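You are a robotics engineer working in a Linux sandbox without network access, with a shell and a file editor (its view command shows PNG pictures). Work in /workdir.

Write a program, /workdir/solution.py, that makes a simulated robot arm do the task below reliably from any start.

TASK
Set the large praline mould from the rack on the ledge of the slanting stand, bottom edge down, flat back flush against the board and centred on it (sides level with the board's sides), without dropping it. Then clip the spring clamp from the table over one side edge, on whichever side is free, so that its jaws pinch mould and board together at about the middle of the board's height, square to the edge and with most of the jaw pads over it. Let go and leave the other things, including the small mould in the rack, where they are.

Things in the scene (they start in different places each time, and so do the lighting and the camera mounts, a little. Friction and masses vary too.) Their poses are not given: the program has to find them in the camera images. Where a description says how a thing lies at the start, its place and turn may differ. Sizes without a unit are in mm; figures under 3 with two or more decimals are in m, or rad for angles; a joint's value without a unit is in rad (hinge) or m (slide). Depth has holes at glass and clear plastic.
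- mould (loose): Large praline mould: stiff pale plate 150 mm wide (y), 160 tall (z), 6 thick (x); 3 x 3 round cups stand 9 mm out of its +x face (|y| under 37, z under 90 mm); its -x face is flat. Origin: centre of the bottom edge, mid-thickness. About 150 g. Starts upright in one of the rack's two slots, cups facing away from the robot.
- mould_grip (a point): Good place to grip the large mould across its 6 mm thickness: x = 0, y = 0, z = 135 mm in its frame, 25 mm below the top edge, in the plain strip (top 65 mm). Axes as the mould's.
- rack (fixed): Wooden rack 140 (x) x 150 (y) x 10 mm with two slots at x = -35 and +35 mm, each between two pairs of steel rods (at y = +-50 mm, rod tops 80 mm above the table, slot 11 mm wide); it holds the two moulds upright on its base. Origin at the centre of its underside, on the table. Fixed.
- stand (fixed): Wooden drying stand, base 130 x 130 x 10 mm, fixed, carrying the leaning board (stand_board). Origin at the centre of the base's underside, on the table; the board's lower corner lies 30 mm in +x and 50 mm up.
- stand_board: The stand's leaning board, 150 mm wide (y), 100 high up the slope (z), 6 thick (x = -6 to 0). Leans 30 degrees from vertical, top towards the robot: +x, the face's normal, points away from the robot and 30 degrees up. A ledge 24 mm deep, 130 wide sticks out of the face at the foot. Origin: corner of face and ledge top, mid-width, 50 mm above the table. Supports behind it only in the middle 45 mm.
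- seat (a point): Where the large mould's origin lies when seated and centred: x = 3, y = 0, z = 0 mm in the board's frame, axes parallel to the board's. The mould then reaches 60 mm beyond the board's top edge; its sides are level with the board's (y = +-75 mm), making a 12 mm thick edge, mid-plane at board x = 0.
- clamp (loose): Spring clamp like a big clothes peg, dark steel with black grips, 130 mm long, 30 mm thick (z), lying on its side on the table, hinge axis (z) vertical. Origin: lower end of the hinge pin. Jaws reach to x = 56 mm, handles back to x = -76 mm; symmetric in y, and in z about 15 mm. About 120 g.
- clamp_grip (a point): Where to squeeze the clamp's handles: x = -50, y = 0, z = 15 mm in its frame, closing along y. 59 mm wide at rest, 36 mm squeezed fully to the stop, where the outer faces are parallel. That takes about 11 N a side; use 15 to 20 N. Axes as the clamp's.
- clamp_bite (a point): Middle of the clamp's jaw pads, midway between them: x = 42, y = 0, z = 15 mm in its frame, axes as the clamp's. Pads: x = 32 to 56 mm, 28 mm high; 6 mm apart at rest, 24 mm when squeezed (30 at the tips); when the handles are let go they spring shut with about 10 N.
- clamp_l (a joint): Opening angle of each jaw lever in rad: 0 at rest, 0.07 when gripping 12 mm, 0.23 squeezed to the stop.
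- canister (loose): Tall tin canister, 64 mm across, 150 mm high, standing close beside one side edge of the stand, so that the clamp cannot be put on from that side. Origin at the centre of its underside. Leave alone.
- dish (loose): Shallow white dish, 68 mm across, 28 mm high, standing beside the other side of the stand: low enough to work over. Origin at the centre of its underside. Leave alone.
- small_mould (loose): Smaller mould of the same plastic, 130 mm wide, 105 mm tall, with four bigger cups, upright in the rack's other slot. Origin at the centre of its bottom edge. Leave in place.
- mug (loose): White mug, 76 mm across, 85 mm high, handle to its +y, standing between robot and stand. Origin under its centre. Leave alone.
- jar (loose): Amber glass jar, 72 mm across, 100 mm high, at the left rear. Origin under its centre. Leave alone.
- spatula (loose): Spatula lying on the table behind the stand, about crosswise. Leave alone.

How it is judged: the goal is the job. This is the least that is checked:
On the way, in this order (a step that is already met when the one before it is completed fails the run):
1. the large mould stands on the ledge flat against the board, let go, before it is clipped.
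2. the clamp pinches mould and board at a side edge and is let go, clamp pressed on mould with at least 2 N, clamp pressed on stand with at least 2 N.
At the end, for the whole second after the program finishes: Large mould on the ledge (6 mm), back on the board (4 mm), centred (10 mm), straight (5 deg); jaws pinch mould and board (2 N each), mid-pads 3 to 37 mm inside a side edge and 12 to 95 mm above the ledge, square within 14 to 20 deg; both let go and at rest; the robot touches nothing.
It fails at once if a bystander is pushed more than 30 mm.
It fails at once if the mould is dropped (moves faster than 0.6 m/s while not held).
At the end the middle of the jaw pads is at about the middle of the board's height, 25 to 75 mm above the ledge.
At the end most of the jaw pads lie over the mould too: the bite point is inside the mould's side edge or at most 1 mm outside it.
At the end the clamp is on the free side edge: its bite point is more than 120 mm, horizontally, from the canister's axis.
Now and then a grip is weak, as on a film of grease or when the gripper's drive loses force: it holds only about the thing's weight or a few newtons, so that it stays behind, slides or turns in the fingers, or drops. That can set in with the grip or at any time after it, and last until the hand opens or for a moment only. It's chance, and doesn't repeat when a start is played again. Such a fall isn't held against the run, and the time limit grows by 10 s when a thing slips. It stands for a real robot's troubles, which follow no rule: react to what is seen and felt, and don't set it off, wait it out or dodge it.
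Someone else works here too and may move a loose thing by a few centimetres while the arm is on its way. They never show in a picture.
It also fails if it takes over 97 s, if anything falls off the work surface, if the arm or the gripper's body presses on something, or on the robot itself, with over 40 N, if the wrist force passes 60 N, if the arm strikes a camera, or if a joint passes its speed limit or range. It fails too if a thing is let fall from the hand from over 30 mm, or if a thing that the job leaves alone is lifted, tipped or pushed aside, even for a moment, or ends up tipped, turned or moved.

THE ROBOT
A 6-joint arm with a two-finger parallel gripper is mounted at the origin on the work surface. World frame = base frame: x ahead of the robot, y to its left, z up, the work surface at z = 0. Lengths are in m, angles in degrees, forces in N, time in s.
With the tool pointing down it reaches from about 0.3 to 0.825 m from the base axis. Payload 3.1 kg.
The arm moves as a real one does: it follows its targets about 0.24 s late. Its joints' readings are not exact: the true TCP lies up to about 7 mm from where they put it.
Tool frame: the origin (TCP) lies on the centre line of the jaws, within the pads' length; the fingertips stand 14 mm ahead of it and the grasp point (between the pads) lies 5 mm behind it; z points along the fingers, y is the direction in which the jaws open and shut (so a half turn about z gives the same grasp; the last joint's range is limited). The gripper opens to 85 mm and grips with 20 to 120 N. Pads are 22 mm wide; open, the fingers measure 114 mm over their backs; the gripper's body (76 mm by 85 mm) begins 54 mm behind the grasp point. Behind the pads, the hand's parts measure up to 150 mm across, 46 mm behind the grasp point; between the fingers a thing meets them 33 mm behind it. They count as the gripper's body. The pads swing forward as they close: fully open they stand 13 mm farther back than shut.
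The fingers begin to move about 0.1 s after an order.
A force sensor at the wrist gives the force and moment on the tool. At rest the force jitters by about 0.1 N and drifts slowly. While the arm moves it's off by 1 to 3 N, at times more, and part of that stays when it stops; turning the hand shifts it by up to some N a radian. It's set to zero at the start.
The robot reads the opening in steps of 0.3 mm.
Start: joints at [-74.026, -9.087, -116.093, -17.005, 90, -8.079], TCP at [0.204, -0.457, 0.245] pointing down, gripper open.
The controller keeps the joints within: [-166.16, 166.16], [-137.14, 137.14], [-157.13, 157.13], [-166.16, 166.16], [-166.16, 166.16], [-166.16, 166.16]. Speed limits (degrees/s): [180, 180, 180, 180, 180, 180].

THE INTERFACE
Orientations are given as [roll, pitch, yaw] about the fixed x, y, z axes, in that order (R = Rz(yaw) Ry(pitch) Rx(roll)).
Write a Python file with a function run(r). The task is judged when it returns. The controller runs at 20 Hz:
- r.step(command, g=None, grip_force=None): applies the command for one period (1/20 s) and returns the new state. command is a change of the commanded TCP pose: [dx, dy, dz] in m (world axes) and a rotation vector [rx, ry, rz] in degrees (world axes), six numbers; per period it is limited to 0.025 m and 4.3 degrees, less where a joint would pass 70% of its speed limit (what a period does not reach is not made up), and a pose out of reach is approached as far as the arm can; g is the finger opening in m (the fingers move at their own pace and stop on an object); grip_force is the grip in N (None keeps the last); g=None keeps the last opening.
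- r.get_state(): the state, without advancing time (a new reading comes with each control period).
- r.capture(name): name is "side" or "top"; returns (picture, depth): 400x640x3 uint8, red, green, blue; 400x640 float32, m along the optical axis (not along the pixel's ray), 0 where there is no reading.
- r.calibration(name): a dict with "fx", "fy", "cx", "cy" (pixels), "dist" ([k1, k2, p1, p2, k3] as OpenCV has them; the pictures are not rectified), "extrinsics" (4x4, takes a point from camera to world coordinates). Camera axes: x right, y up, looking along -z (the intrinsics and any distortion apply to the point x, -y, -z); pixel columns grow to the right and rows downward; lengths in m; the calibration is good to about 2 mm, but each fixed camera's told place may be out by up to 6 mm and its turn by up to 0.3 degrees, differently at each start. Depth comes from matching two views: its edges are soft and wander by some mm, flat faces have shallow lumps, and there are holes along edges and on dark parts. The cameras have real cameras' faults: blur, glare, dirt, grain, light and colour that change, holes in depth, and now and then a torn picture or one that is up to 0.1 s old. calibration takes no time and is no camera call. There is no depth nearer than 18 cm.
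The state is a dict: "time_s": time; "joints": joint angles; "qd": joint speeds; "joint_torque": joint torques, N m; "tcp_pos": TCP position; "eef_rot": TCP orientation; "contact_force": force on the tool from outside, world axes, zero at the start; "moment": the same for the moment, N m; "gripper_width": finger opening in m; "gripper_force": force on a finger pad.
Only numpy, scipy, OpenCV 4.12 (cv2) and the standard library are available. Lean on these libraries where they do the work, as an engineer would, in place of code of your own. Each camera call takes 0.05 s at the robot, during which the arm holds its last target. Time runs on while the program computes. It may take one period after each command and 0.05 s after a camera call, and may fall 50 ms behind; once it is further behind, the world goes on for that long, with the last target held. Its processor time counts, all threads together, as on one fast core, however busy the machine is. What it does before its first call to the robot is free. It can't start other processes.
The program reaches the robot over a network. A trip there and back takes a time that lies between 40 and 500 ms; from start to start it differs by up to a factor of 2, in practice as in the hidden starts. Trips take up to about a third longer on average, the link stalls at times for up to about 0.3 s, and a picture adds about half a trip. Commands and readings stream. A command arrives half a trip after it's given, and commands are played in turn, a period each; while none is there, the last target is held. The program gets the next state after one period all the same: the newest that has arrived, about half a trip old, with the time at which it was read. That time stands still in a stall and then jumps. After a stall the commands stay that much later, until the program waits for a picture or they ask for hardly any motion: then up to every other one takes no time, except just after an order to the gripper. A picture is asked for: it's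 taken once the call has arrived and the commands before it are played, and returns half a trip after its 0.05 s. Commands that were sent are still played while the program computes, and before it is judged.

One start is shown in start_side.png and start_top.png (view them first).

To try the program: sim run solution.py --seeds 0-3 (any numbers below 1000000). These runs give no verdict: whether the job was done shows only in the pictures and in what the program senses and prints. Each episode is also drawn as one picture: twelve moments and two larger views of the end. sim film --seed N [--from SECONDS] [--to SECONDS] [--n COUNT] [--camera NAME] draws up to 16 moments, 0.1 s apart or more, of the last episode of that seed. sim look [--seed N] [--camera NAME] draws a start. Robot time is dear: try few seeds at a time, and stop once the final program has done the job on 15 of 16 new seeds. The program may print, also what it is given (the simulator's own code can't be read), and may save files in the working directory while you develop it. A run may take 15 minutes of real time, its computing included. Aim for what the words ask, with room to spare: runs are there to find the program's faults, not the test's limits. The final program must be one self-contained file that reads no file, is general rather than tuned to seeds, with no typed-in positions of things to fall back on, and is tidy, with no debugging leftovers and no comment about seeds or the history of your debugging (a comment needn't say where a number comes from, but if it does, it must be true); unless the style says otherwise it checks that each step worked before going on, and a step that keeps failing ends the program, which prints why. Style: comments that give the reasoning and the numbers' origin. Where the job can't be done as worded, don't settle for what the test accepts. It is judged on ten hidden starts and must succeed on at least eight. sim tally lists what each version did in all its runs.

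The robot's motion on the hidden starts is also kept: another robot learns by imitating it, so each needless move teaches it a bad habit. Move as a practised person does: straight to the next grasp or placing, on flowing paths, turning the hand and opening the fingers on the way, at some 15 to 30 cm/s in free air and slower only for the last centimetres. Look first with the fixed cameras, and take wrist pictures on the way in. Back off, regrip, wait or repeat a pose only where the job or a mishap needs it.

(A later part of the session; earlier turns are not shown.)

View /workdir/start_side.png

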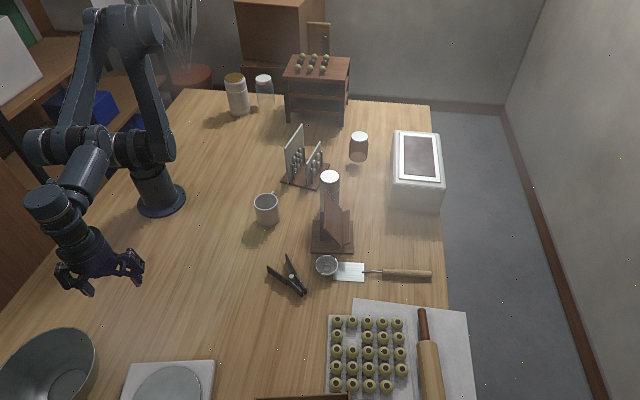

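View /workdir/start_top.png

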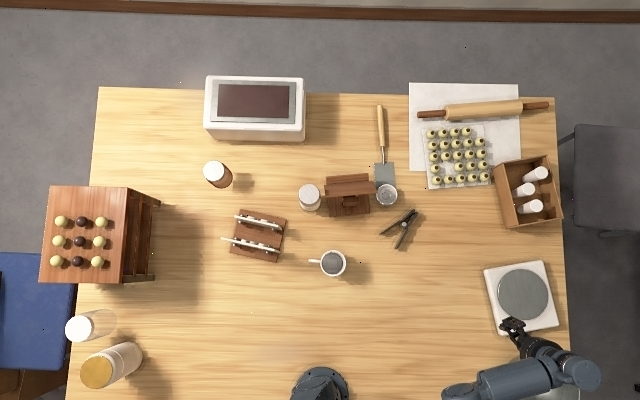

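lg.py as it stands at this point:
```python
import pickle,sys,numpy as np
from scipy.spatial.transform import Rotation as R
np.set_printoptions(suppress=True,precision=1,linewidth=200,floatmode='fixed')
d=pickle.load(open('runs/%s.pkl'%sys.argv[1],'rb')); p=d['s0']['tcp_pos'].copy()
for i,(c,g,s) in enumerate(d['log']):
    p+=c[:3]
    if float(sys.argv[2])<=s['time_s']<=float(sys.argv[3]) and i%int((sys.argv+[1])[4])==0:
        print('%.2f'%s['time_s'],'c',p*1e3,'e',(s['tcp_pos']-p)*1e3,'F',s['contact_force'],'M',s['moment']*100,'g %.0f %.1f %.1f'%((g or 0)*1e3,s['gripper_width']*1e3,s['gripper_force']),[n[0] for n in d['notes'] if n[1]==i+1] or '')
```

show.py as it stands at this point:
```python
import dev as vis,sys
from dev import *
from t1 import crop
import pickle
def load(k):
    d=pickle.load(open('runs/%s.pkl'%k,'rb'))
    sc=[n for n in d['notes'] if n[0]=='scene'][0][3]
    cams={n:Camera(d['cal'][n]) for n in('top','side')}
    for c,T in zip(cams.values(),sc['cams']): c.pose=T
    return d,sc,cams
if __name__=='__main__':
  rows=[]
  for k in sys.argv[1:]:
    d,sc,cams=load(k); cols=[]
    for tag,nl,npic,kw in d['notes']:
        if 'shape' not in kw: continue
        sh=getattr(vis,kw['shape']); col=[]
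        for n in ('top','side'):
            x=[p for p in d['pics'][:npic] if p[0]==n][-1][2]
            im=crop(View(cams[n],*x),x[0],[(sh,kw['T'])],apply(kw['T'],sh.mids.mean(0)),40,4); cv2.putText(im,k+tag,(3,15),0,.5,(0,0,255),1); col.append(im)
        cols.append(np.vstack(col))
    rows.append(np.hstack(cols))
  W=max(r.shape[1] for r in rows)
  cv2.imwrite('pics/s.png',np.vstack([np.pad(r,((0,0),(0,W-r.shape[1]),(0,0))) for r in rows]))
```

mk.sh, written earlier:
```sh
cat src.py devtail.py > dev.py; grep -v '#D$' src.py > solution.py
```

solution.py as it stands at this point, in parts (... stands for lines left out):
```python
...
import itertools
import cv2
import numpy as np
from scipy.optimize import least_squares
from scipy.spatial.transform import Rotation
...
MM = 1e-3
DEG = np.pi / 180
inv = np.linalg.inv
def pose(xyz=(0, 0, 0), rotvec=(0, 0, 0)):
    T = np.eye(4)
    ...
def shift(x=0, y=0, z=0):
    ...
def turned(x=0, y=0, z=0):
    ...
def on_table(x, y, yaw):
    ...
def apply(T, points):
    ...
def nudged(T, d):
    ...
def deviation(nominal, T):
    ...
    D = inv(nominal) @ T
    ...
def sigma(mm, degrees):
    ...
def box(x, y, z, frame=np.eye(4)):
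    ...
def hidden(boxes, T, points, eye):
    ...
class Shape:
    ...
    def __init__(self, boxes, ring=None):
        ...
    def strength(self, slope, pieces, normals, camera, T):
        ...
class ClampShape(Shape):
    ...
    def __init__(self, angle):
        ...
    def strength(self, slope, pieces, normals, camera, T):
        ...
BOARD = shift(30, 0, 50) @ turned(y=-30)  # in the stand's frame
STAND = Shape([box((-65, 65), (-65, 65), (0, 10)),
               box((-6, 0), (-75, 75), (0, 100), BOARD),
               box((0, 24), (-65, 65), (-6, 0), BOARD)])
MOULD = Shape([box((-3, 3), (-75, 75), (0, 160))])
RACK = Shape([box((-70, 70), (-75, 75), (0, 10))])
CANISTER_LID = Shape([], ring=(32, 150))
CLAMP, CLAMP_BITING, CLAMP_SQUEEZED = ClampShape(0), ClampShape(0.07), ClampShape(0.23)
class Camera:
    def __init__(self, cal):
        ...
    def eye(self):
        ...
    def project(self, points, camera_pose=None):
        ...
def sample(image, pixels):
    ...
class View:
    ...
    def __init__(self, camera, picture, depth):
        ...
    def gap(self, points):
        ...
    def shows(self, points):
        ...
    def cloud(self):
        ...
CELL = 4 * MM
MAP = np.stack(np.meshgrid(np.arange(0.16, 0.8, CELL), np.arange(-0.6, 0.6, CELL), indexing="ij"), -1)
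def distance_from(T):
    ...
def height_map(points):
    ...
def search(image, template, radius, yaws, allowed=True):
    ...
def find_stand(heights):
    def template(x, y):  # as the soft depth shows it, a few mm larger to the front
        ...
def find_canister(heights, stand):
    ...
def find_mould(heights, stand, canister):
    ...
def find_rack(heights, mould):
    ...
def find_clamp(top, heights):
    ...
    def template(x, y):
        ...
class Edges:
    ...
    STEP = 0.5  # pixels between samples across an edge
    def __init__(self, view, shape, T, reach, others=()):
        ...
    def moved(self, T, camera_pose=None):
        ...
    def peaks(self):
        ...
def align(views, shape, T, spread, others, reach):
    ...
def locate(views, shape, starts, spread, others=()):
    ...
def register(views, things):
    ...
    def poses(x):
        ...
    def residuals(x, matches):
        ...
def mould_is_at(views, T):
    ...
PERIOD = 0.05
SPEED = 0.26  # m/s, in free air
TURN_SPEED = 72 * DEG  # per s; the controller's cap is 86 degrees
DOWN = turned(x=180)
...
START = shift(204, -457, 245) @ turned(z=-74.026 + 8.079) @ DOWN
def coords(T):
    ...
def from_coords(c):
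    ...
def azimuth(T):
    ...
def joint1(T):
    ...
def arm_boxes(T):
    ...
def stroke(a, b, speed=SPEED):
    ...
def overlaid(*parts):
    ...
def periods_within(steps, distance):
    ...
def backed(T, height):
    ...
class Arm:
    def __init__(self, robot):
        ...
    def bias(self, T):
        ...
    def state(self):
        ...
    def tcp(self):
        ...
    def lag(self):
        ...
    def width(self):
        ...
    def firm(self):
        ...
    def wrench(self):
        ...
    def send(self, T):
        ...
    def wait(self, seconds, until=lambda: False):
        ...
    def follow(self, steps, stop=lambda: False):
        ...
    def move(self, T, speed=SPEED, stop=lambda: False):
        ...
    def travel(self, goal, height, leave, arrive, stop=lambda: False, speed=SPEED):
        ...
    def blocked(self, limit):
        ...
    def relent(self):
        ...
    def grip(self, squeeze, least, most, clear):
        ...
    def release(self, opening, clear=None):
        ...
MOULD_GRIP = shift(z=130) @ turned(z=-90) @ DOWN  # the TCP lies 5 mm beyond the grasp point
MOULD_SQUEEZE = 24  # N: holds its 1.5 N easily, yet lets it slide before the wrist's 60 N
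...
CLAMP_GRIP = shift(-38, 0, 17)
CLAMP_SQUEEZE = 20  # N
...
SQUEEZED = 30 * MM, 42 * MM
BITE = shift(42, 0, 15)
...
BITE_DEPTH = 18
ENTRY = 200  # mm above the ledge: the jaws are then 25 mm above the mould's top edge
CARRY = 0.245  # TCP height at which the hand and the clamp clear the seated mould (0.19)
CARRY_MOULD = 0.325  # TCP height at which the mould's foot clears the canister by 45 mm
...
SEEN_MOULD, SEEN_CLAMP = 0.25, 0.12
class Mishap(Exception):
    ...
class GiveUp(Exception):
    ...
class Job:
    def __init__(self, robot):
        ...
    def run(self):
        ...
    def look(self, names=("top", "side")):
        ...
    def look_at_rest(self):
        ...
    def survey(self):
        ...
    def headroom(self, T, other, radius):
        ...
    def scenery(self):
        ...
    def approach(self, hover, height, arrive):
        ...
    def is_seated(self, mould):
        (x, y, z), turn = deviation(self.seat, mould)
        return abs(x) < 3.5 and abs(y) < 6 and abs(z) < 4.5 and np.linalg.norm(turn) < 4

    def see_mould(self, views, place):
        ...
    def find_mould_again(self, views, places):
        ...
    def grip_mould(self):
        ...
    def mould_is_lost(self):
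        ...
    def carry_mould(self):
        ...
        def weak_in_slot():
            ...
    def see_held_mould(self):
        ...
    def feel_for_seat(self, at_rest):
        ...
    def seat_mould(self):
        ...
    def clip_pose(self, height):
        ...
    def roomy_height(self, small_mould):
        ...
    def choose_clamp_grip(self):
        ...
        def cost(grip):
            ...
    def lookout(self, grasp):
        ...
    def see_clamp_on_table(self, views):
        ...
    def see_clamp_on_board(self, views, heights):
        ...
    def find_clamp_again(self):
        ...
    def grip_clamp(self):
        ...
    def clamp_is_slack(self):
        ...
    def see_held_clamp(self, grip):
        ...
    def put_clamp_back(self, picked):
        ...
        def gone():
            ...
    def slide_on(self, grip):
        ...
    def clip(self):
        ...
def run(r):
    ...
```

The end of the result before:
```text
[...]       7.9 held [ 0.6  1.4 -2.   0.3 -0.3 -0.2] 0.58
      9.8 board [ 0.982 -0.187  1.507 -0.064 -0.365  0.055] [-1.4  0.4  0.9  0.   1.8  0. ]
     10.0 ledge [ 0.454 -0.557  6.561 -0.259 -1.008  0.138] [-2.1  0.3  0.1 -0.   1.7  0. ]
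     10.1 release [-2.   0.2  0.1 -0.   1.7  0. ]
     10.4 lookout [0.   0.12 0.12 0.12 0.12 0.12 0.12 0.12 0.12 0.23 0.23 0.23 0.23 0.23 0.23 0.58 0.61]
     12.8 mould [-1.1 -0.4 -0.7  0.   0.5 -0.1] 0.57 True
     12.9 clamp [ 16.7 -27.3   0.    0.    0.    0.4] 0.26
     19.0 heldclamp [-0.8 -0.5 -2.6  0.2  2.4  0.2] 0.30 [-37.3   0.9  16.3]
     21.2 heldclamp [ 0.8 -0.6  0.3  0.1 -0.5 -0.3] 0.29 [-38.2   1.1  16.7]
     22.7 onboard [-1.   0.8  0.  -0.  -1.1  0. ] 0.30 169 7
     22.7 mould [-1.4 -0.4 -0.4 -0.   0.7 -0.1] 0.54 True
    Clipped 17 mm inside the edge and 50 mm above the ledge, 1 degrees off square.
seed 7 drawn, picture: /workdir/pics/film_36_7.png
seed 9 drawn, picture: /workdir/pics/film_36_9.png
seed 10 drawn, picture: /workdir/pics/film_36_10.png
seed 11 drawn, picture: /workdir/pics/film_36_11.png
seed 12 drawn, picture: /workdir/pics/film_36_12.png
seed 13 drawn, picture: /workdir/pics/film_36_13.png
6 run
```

```bash
cd /workdir; sed -i 's/return abs(x) < 3.5 and abs(y) < 6 and abs(z) < 4.5/return abs(x) < 4 and abs(y) < 7 and abs(z) < 5/' src.py; sh mk.sh
cat > inj.py <<'E'

_step=_Proxy.step
_done={}
def _inj(s,c,g=None,grip_force=None):
    st=s.r.get_state(); tags=[n[0] for n in s.notes]; z=st['tcp_pos'][2]; w=st['gripper_width']
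    hm=g==0 and 0.004<w<0.008; hc=g==0 and 0.03<w<0.042 and 'clamp' in tags
    trig=dict(slot=(hm and z>.15,.012,12), ledge=(hm and 'held' in tags,.012,10), slide=(hm and z>.3,.0075,2),
      drop=(hc and z>.2,.075,10), lowdrop=(hc and z>.05,.075,10), droop=(hc and z>.2,.05,8), spring=(hc and 'heldclamp' in tags and z<.15,.056,14))
    for m in MODES:
        if m not in _done and trig[m][0]: _done[m]=[trig[m][1],trig[m][2]]; print('INJECT',m,st['time_s'])
        if m in _done and _done[m][1]>0:
            _done[m][1]-=1
            if g==0: g=_done[m][0]
    return _step(s,c,g,grip_force)
_Proxy.step=_inj
E
i=0; for m in "'slot','droop'" "'ledge','spring'" "'lowdrop'," "'drop',"; do (cat dev.py inj.py; echo "MODES=($m)") > inj$i.py; sim run inj$i.py --seeds $((14+i)) | grep -v lookout; i=$((i+1)); done
```

```text
seed 14: ran (26.12 s, 0.66 s of it while the program computed)
  peaks (forces smoothed over 0.04 s; joint_speed as a share of its limit): {'wrist_N': 18.76, 'joint_speed': 0.38}
  printed:
    Traceback (most recent call last):
      File "/workdir/inj0.py", line 1054, in run
        try: _run(p)
             ~~~~^^^
      File "/workdir/inj0.py", line 1030, in run
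        Job(r).run()
        ~~~~~~~~~~^^
      File "/workdir/inj0.py", line 636, in run
        return self.clip()
               ~~~~~~~~~^^
      File "/workdir/inj0.py", line 1005, in clip
        grip = self.grip_clamp()
      File "/workdir/inj0.py", line 912, in grip_clamp
        if away == 0 or (np.hypot(*T[:2, 3]) > 0.36 and self.heights[distance_from(T) < 0.09].max() < 0.05):
                                                        ~~~~~~~~~~~~~~~~~~~~~~~~~~~~~~~~~~~~~~~~~^^
    ValueError: zero-size array to reduction operation maximum which has no identity
    id 38096
      0.8 scene [640.3  48.9  -0.5] [562.1 263.  -15.5] [ 557.  -271.   -41.3] 1.0 [0.9  0.84 0.85 0.78] 50.0
      4.6 mould [-0.6  0.4 -0.   0.   0.5 -0.3] 0.49 True
    INJECT slot 6.825
    Mishap: the grip on the mould went weak, so it was set down again
      8.8 mould [-1.7  5.9 -0.2  0.1 -1.5 -1.1] 0.49 True
     13.9 held [-2.5 -3.6  2.3  0.1 -1.3 -0. ] 0.54
     15.2 board [ 0.497  0.079  1.534 -0.047 -0.373  0.03 ] [-0.2  0.5  3.9  0.   2.   0. ]
     15.6 ledge [-1.161 -0.789  5.513 -0.052 -0.467  0.031] [-0.3  0.3  2.  -0.   2.   0. ]
     15.6 release [-0.2  0.2  1.9 -0.   1.9  0. ]
     18.7 mould [ 1.4  0.5  1.6 -0.  -2.1  0.1] 0.52 True
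     18.8 clamp [ 0.5 -0.7  0.   0.   0.   0.1] 0.29
    INJECT droop 21.9583
     24.7 again 0.66407216
     24.8 clamp [-4.2 -6.1  0.   0.   0.   6. ] 0.12
    Mishap: the clamp slipped in the fingers
    Traceback (most recent call last):
      File "/workdir/inj0.py", line 1054, in run
        try: _run(p)
             ~~~~^^^
      File "/workdir/inj0.py", line 1030, in run
        Job(r).run()
        ~~~~~~~~~~^^
      File "/workdir/inj0.py", line 636, in run
        return self.clip()
               ~~~~~~~~~^^
      File "/workdir/inj0.py", line 1005, in clip
        grip = self.grip_clamp()
      File "/workdir/inj0.py", line 912, in grip_clamp
        if away == 0 or (np.hypot(*T[:2, 3]) > 0.36 and self.heights[distance_from(T) < 0.09].max() < 0.05):
                                                        ~~~~~~~~~~~~~~~~~~~~~~~~~~~~~~~~~~~~~~~~~^^
    ValueError: zero-size array to reduction operation maximum which has no identity
seed 14 drawn, picture: /workdir/pics/film_37_14.png
1 run
seed 15: ran (41.79 s, 0.78 s of it while the program computed)
  peaks (forces smoothed over 0.04 s; joint_speed as a share of its limit): {'wrist_N': 56.51, 'joint_speed': 0.43}
  printed:
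    id 35723
      0.8 scene [622.5  10.4  -7.8] [521.2 318.1 -11.8] [ 360.  -332.7   31.8] -1.0 [0.93 0.89 0.75 0.82] 50.0
      5.0 mould [-1.2  5.1 -0.2 -0.  -0.7 -0.2] 0.48 True
     10.8 held [-0.3 -6.4  0.5 -0.3 -0.6 -0.3] 0.54
    INJECT ledge 10.8167
     11.7 ledge [-12.185  -0.565  13.32    0.067   1.232  -0.003] [ 7.2 -7.9 20.5 -0.3  0.7 -0. ]
     15.2 held [ -3.9 -30.3 -25.7  -6.4   0.3   0.3] 0.44
     15.2 release [ 12.4 -31.7  -5.8  -7.   -0.2   0.3]
     18.6 mould [  1.  -16.1  -0.3  -0.1  -0.9   0. ] 0.55 True
    Mishap: the mould is not seated squarely
     21.3 mould [-0.7 -0.1  0.2  0.   0.6 -0. ] 0.51 True
     24.3 held [ 0.  -2.  -1.3 -0.2 -0.7 -0.4] 0.54
     25.5 board [ 0.545 -0.13   0.96  -0.082 -0.271 -0.003] [ 0.2  0.1  4.4 -0.   1.9 -0. ]
     26.3 ledge [-0.197  0.402  3.924 -0.103 -0.488 -0.002] [-0.   0.5 -0.   0.   2.   0. ]
     26.4 release [ 0.1  0.6 -0.1  0.   1.9  0. ]
     29.8 mould [ 0.8  1.5 -0.3 -0.1 -0.7 -0. ] 0.57 True
     29.9 clamp [0.1 0.1 0.  0.  0.  0.7] 0.35
     35.0 heldclamp [  5.8   2.2 -12.6   0.3   7.1   0.3] 0.26 [-44.9  -1.8  18.8]
    INJECT spring 36.2
     37.6 heldclamp [-5.   1.3 18.   0.5 -8.1 -0.1] 0.25 [-41.1  -3.3  12.4]
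     39.0 heldclamp [ 0.3 -2.   2.   0.2  1.   0.1] 0.33 [-41.3  -1.1   9. ]
     40.4 onboard [-2.3  0.1  1.2 -0.   1.  -0. ] 0.29 161 15
     40.4 mould [ 0.7  1.8 -0.3  0.1 -0.7  0. ] 0.57 True
    Clipped 16 mm inside the edge and 51 mm above the ledge, 1 degrees off square.
seed 15 drawn, picture: /workdir/pics/film_38_15.png
1 run
seed 16: stopped at 32.19 s: the force at the wrist passed 60 N (32.19 s, 0.92 s of it while the program computed)
  peaks (forces smoothed over 0.04 s; joint_speed as a share of its limit): {'wrist_N': 61.56, 'joint_speed': 0.43}; upsets: ['clamp was moved 20 mm at 12.2 s']
  printed:
    id 36072
      0.8 scene [557.6 -81.9  -3.8] [ 373.6 -256.1   -2.8] [480.1 279.9 116.4] -1.0 [0.94 0.81 0.75 0.73] 50.0
      2.8 mould [-0.6  0.   0.3 -0.1  0.4 -0.1] 0.37 True
      7.6 held [-2.8  1.3  0.3 -0.1 -0.8 -0.3] 0.64
      9.6 board [ 0.789  0.156  0.851 -0.047 -0.333 -0.03 ] [-0.5  0.1  1.4 -0.1  1.8  0. ]
      9.9 ledge [ 3.024 -0.601  4.791 -0.216 -1.507 -0.105] [-1.4  0.3  0.7 -0.1  1.7  0. ]
      9.9 release [-1.6  0.4  0.5 -0.   1.6  0. ]
     13.2 mould [ 0.6  0.9 -0.3  0.  -0.7 -0.2] 0.61 True
     13.3 clamp [-12.5 -15.3   0.    0.    0.   -0.3] 0.26
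    INJECT lowdrop 15.7083
     19.4 again 0.66279536
     19.4 clamp [35.3  8.8  0.   0.   0.   3.4] 0.13
    Mishap: the clamp slipped in the fingers
     22.4 mould [ 1.3  1.   0.1 -0.1 -0.8 -0.5] 0.61 True
     22.5 clamp [ -1.4 -10.1   0.    0.    0.   -0.5] 0.14
     29.6 again 0.6057335
     29.6 clamp [ 5.2 19.3  0.   0.   0.  -4.1] 0.13
    Mishap: no firm grip on the clamp
seed 16 drawn, picture: /workdir/pics/film_39_16.png
1 run
seed 17: ran (38.96 s, 1.12 s of it while the program computed)
  peaks (forces smoothed over 0.04 s; joint_speed as a share of its limit): {'wrist_N': 24.19, 'joint_speed': 0.49}
  printed:
    id 38782
      0.7 scene [650.8  24.6   3.7] [612.5 345.1  22. ] [ 483.9 -277.3   -7.8] -1.0 [0.94 0.82 0.8  0.81] 50.0
      4.9 mould [-0.4  1.1  0.1  0.   0.2  0.2] 0.50 True
     10.5 held [-1.9 -3.9  1.9 -0.  -0.8 -0.4] 0.55
     11.7 board [ 0.342 -0.187  0.853  0.045 -0.285 -0.034] [ 0.8  0.1  4.8 -0.   1.9 -0. ]
     12.3 ledge [-0.727  0.232  3.996  0.091 -0.316 -0.113] [ 0.6  0.5  1.3 -0.   1.9 -0.1]
     12.4 release [ 0.9  0.5  1.3 -0.   1.9 -0.1]
     15.3 mould [ 0.1  2.3  0.1  0.1  0.  -0.6] 0.55 True
     15.4 clamp [-0.2 -0.3  0.   0.   0.  -0.1] 0.33
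    INJECT drop 18.4583
     21.3 again 0.65597427
     21.4 clamp [-0.4 -6.7  0.   0.   0.   3. ] 0.11
     21.6 onboard [ -4.9  -0.4  45.8  -0.  -13.8   0. ] 0.11 36 183
     25.6 again 0.8470743
     25.7 clamp [1.9 1.5 0.  0.  0.  2.2] 0.27
    Mishap: the clamp slipped in the fingers
     29.3 mould [ 0.1  1.5  0.1 -0.1  0.  -0.7] 0.53 True
     29.3 clamp [1.  0.3 0.  0.  0.  0. ] 0.24
     34.0 heldclamp [ 6.1  0.5 -3.6  0.6  3.8 -1.5] 0.35 [-44.2  -2.6  14.9]
     36.2 heldclamp [-3.7 -0.4 -0.3  0.2  0.7 -0.6] 0.29 [-40.4  -3.   14.2]
     37.6 onboard [-2.4  1.5  2.1 -0.  -2.8  0. ] 0.30 142 17
     37.6 mould [-0.2  1.5  0.1 -0.   0.1 -0.6] 0.57 True
    Clipped 16 mm inside the edge and 52 mm above the ledge, 3 degrees off square.
seed 17 drawn, picture: /workdir/pics/film_40_17.png
1 run
```

View /workdir/pics/film_39_16.png

View /workdir/pics/film_37_14.png

```bash
cd /workdir; wc -l src.py; python3 lg.py 38096 21.8 24.5 3; cat > t12.py <<'E'
from show import *
import glob
np.set_printoptions(suppress=True,precision=1,linewidth=200)
for k in '35976 38693 34661 38176 36018 38662 35677 36940 38410 35723 38782'.split():
    d,sc,cams=load(k); S=sc['S']; seat=S@BOARD@shift(3); first=True
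    for tag,nl,npic,kw in d['notes']:
        if tag=='heldclamp':
            vs=[View(cams[n],*[p for p in d['pics'][:npic] if p[0]==n][-1][2]) for n in('top','side')]
            s=d['pics'][npic-1][3]; tcp=pose(s['tcp_pos']+(0.002,0,0.0042),Rotation.from_euler('xyz',s['eef_rot'],degrees=True).as_rotvec())
            P=max((tcp@inv(CLAMP_GRIP@turned(z=z)@DOWN) for z in(0,180)),key=lambda T:T[:3,0]@kw['T'][:3,0])
            o=[(STAND,S),(MOULD,seat)]
            a,qa=locate(vs,CLAMP_SQUEEZED,[P],sigma((5,3,3),(.4,.8,.4)),o)
            b,qb=locate(vs,CLAMP_SQUEEZED,[P@CLAMP_GRIP@turned(y=y)@inv(CLAMP_GRIP) for y in(0,-12,12,25,40,55,70)],sigma((5,4,4),(.5,4,.5)),o)
            print(k,*deviation(P@BITE,a@BITE),'%.3f'%qa,'|',*deviation(P@BITE,b@BITE),'%.3f'%qb)
E
python3 t12.py
```

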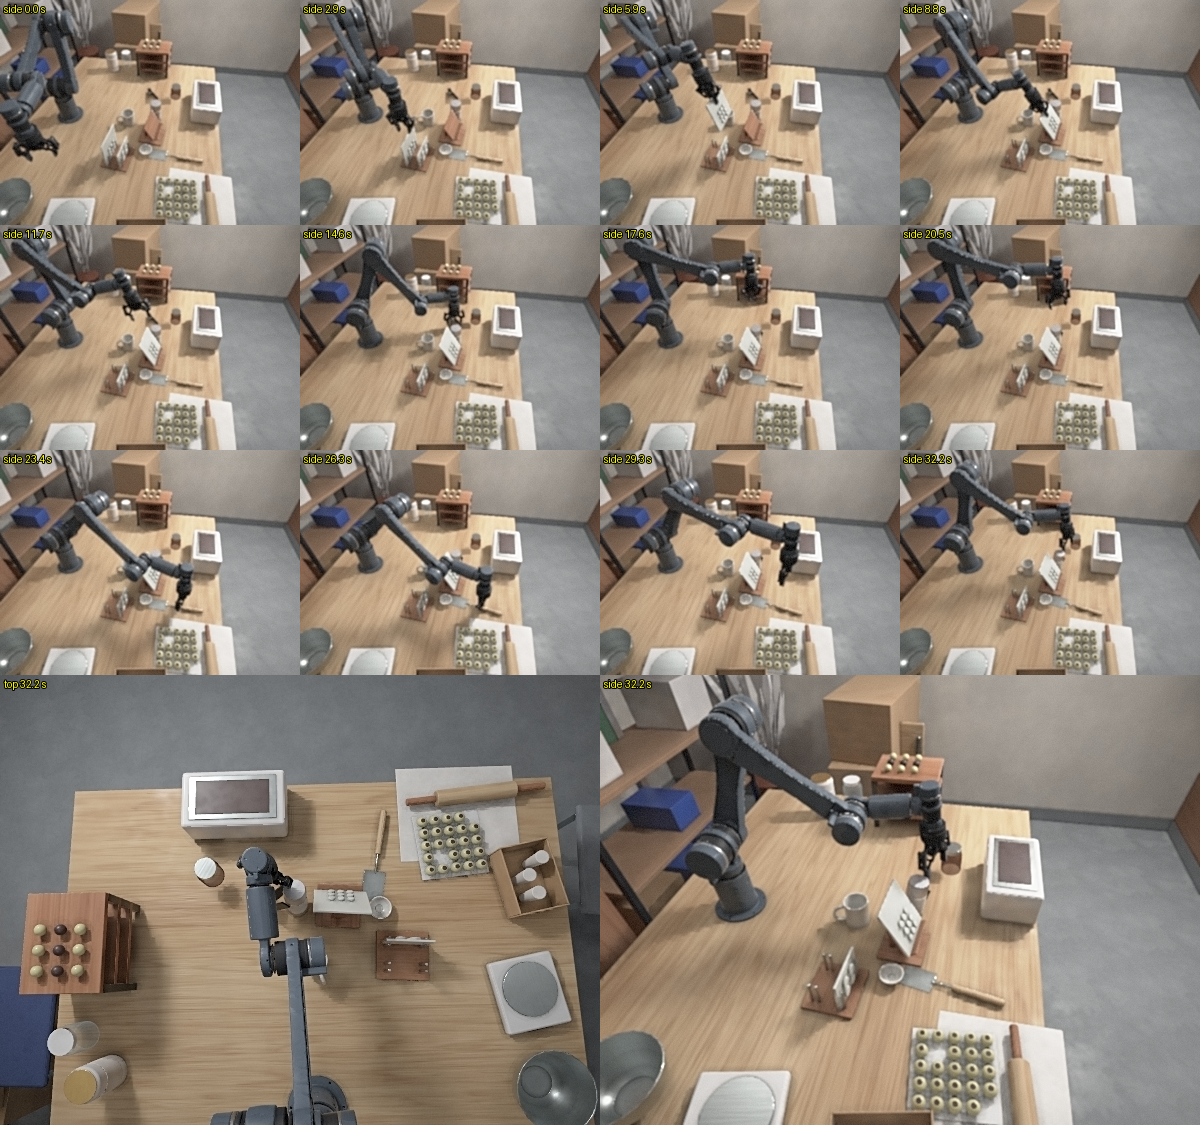

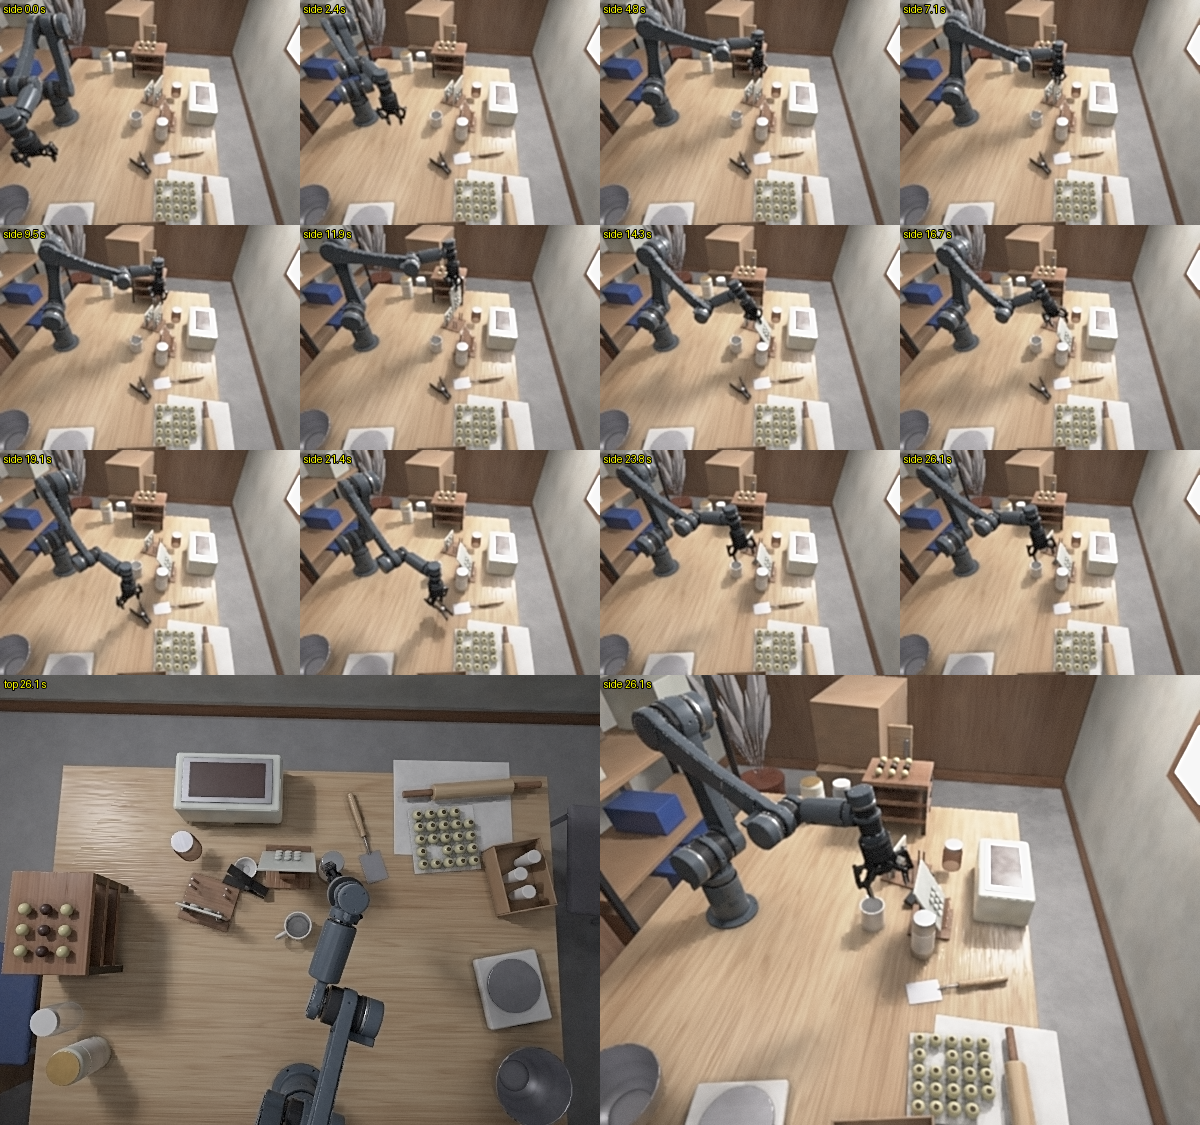

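```text
1032 src.py
21.90 c [ 535.6 -109.4  236.6] e [  -8.4 -104.7  -44.0] F [ 0.3  0.1 -3.0] M [ 1.8 10.9  0.6] g 0 35.8 21.1 
22.06 c [538.3 -71.3 236.6] e [  -6.2 -108.2  -11.2] F [ 1.1 -0.8 -0.2] M [2.4 8.0 0.2] g 50 35.8 21.1 
22.21 c [540.9 -33.2 236.6] e [  -7.3 -108.8   -0.2] F [-1.3  2.0 -0.4] M [ 4.0 14.6  0.4] g 50 35.8 21.1 
22.33 c [542.6  -8.0 236.6] e [  -6.6 -102.6    3.6] F [ 0.8 -1.2  0.7] M [ 6.5 19.7 -0.8] g 50 49.4 7.8 
22.51 c [542.2 -14.9 236.6] e [ -2.4 -51.3   5.1] F [-0.7 -2.1 -1.1] M [-1.7 20.2 -0.7] g 0 50.0 8.2 
22.64 c [540.4 -39.7 236.6] e [1.5 6.7 4.9] F [ 1.3  0.0 -2.9] M [-5.4 18.8 -2.3] g 0 48.6 6.1 
22.81 c [537.9 -75.8 236.6] e [ 4.5 57.2  5.8] F [ 0.1  0.8 -0.5] M [ 7.1 21.4  0.8] g 0 24.3 0.0 
22.96 c [537.9 -75.8 236.6] e [ 2.0 47.6  2.1] F [ 0.4  2.3 -1.8] M [ 7.4 19.9  2.2] g 85 1.6 0.0 
23.11 c [537.9 -75.8 236.6] e [ 0.3 21.7  4.2] F [0.7 2.8 0.4] M [ 0.6 14.9 -0.3] g 85 3.5 0.0 
23.26 c [537.9 -75.8 236.6] e [-1.7  2.0  5.3] F [-0.3  0.5 -0.5] M [ 4.6 15.6  1.5] g 85 25.7 0.0 
23.41 c [537.9 -75.8 236.6] e [-1.1 -1.3  5.1] F [-0.1 -0.7  0.1] M [-0.3 14.8 -0.7] g 85 48.3 0.0 
23.56 c [537.9 -75.8 236.6] e [-0.7 -2.1  4.7] F [ 0.7  0.2 -0.2] M [ 1.3 14.0 -0.7] g 85 69.9 0.0 
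23.71 c [537.9 -75.8 236.6] e [-0.3 -2.0  4.5] F [ 0.1  0.0 -0.1] M [ 0.4 14.9  0.1] g 85 84.9 0.0 
23.86 c [537.9 -75.8 236.6] e [-0.2 -2.0  4.4] F [0.1 0.0 0.1] M [ 0.2 14.1  0.4] g 85 84.9 0.0 
24.01 c [537.9 -75.8 236.6] e [-0.1 -1.9  4.4] F [-0.0 -0.0 -0.1] M [ 0.2 14.2 -0.6] g 85 84.9 0.0 
24.16 c [537.9 -75.8 236.6] e [-0.1 -1.9  4.5] F [-0.0  0.0 -0.1] M [ 0.2 15.2 -0.2] g 85 84.9 0.0 
35976 [1.4 3.3 0.2] [ 0.2  0.7 -0.2] 0.300 | [ 1.4  3.4 -0.2] [ 0.3  1.1 -0.2] 0.301
35976 [ 0.5  2.7 -0.3] [ 0.2  0.4 -0.1] 0.326 | [ 0.4  2.9 -0.3] [ 0.2  0.4 -0. ] 0.329
38693 [5.9 2.5 0.1] [0.2 0.1 0.1] 0.351 | [ 5.9  2.7 -0.7] [0.3 0.6 0.1] 0.354
38693 [ 5.9  2.4 -1.7] [0.2 0.  0.1] 0.338 | [ 5.9  2.5 -2.1] [0.3 0.3 0.2] 0.337
34661 [ 5.3 -2.2 -1.5] [-0.2  1.   0.5] 0.255 | [ 5.5 -2.2 -1.2] [-0.2  0.9  0.6] 0.260
34661 [ 5.1 -1.1 -2.2] [-0.2  0.   0.5] 0.297 | [ 5.1 -1.  -2. ] [-0.3 -0.5  0.6] 0.297
38176 [1.1 2.  0.8] [0.3 0.  0.3] 0.323 | [ 1.   3.  -1.5] [0.5 0.7 0.6] 0.339
38176 [ 0.6  1.2 -0.7] [0.2 0.3 0.2] 0.247 | [-0.6  2.4 -6.4] [0.3 3.6 0.8] 0.259
36018 [ 5.2  2.2 -1.3] [ 0.4 -1.3  1.4] 0.277 | [ 4.8  3.3 -1.7] [ 0.6 -2.7  1.4] 0.288
36018 [ 5.   0.8 -1. ] [ 0.2 -1.5  1.2] 0.276 | [5.4 0.5 1.6] [ 0.5 -3.4  1. ] 0.287
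38662 [ 2.7  0.3 -3.4] [ 0.1 -0.1  0.4] 0.306 | [ 2.8  0.5 -3.7] [0.2 0.3 0.5] 0.307
38662 [ 1.5 -0.9 -2.2] [ 0.1 -0.3  0.5] 0.235 | [ 1.4  0.1 -5.2] [0.3 1.2 0.8] 0.234
35677 [4.6 1.3 0.7] [0.3 0.2 0.3] 0.238 | [ 4.4  2.1 -0.5] [0.2 0.7 0.7] 0.247
35677 [ 4.4  1.6 -0.7] [0.2 0.3 0.2] 0.214 | [ 4.1  1.9 -1.6] [0.3 1.1 0.3] 0.212
36940 [ 5.8  3.4 -2.1] [0.1 0.6 0.1] 0.321 | [ 5.5  4.  -3.4] [0.2 1.9 0.7] 0.326
36940 [ 4.4  1.9 -0.4] [ 0.2  0.1 -0. ] 0.328 | [4.5 1.3 0.7] [ 0.1 -0.3 -0.3] 0.335
38410 [-1.3 -1.1 -0.4] [ 0.2  0.6 -0.1] 0.296 | [-2.3 -0.6 -2.8] [0.2 2.4 0.3] 0.300
38410 [-1.3 -1.9 -0.9] [ 0.2  0.8 -0.4] 0.289 | [-1.1 -1.7 -1.5] [ 0.2  1.4 -0.3] 0.286
35723 [ 5.9 -0.6 -3.2] [ 0.3  1.4 -0.6] 0.256 | [  4.5   2.1 -12.6] [0.3 7.  0.2] 0.263
35723 [2.3 3.4 5.4] [ 0.3 -0.5  0.1] 0.244 | [0.8 1.8 9.4] [ 0.4 -1.8 -0.1] 0.255
35723 [0.8 1.3 7.7] [ 0.2 -0.   0.2] 0.310 | [0.8 1.4 8.4] [ 0.3 -0.5  0.3] 0.314
38782 [ 4.8  0.6 -1.8] [ 0.5  1.9 -1.6] 0.344 | [ 4.8  0.6 -3.6] [ 0.6  3.9 -1.3] 0.348
38782 [-0.8  0.5  1.2] [ 0.3  1.3 -1. ] 0.253 | [-1.   1.2 -6.3] [ 0.3  7.3 -0.7] 0.269
```

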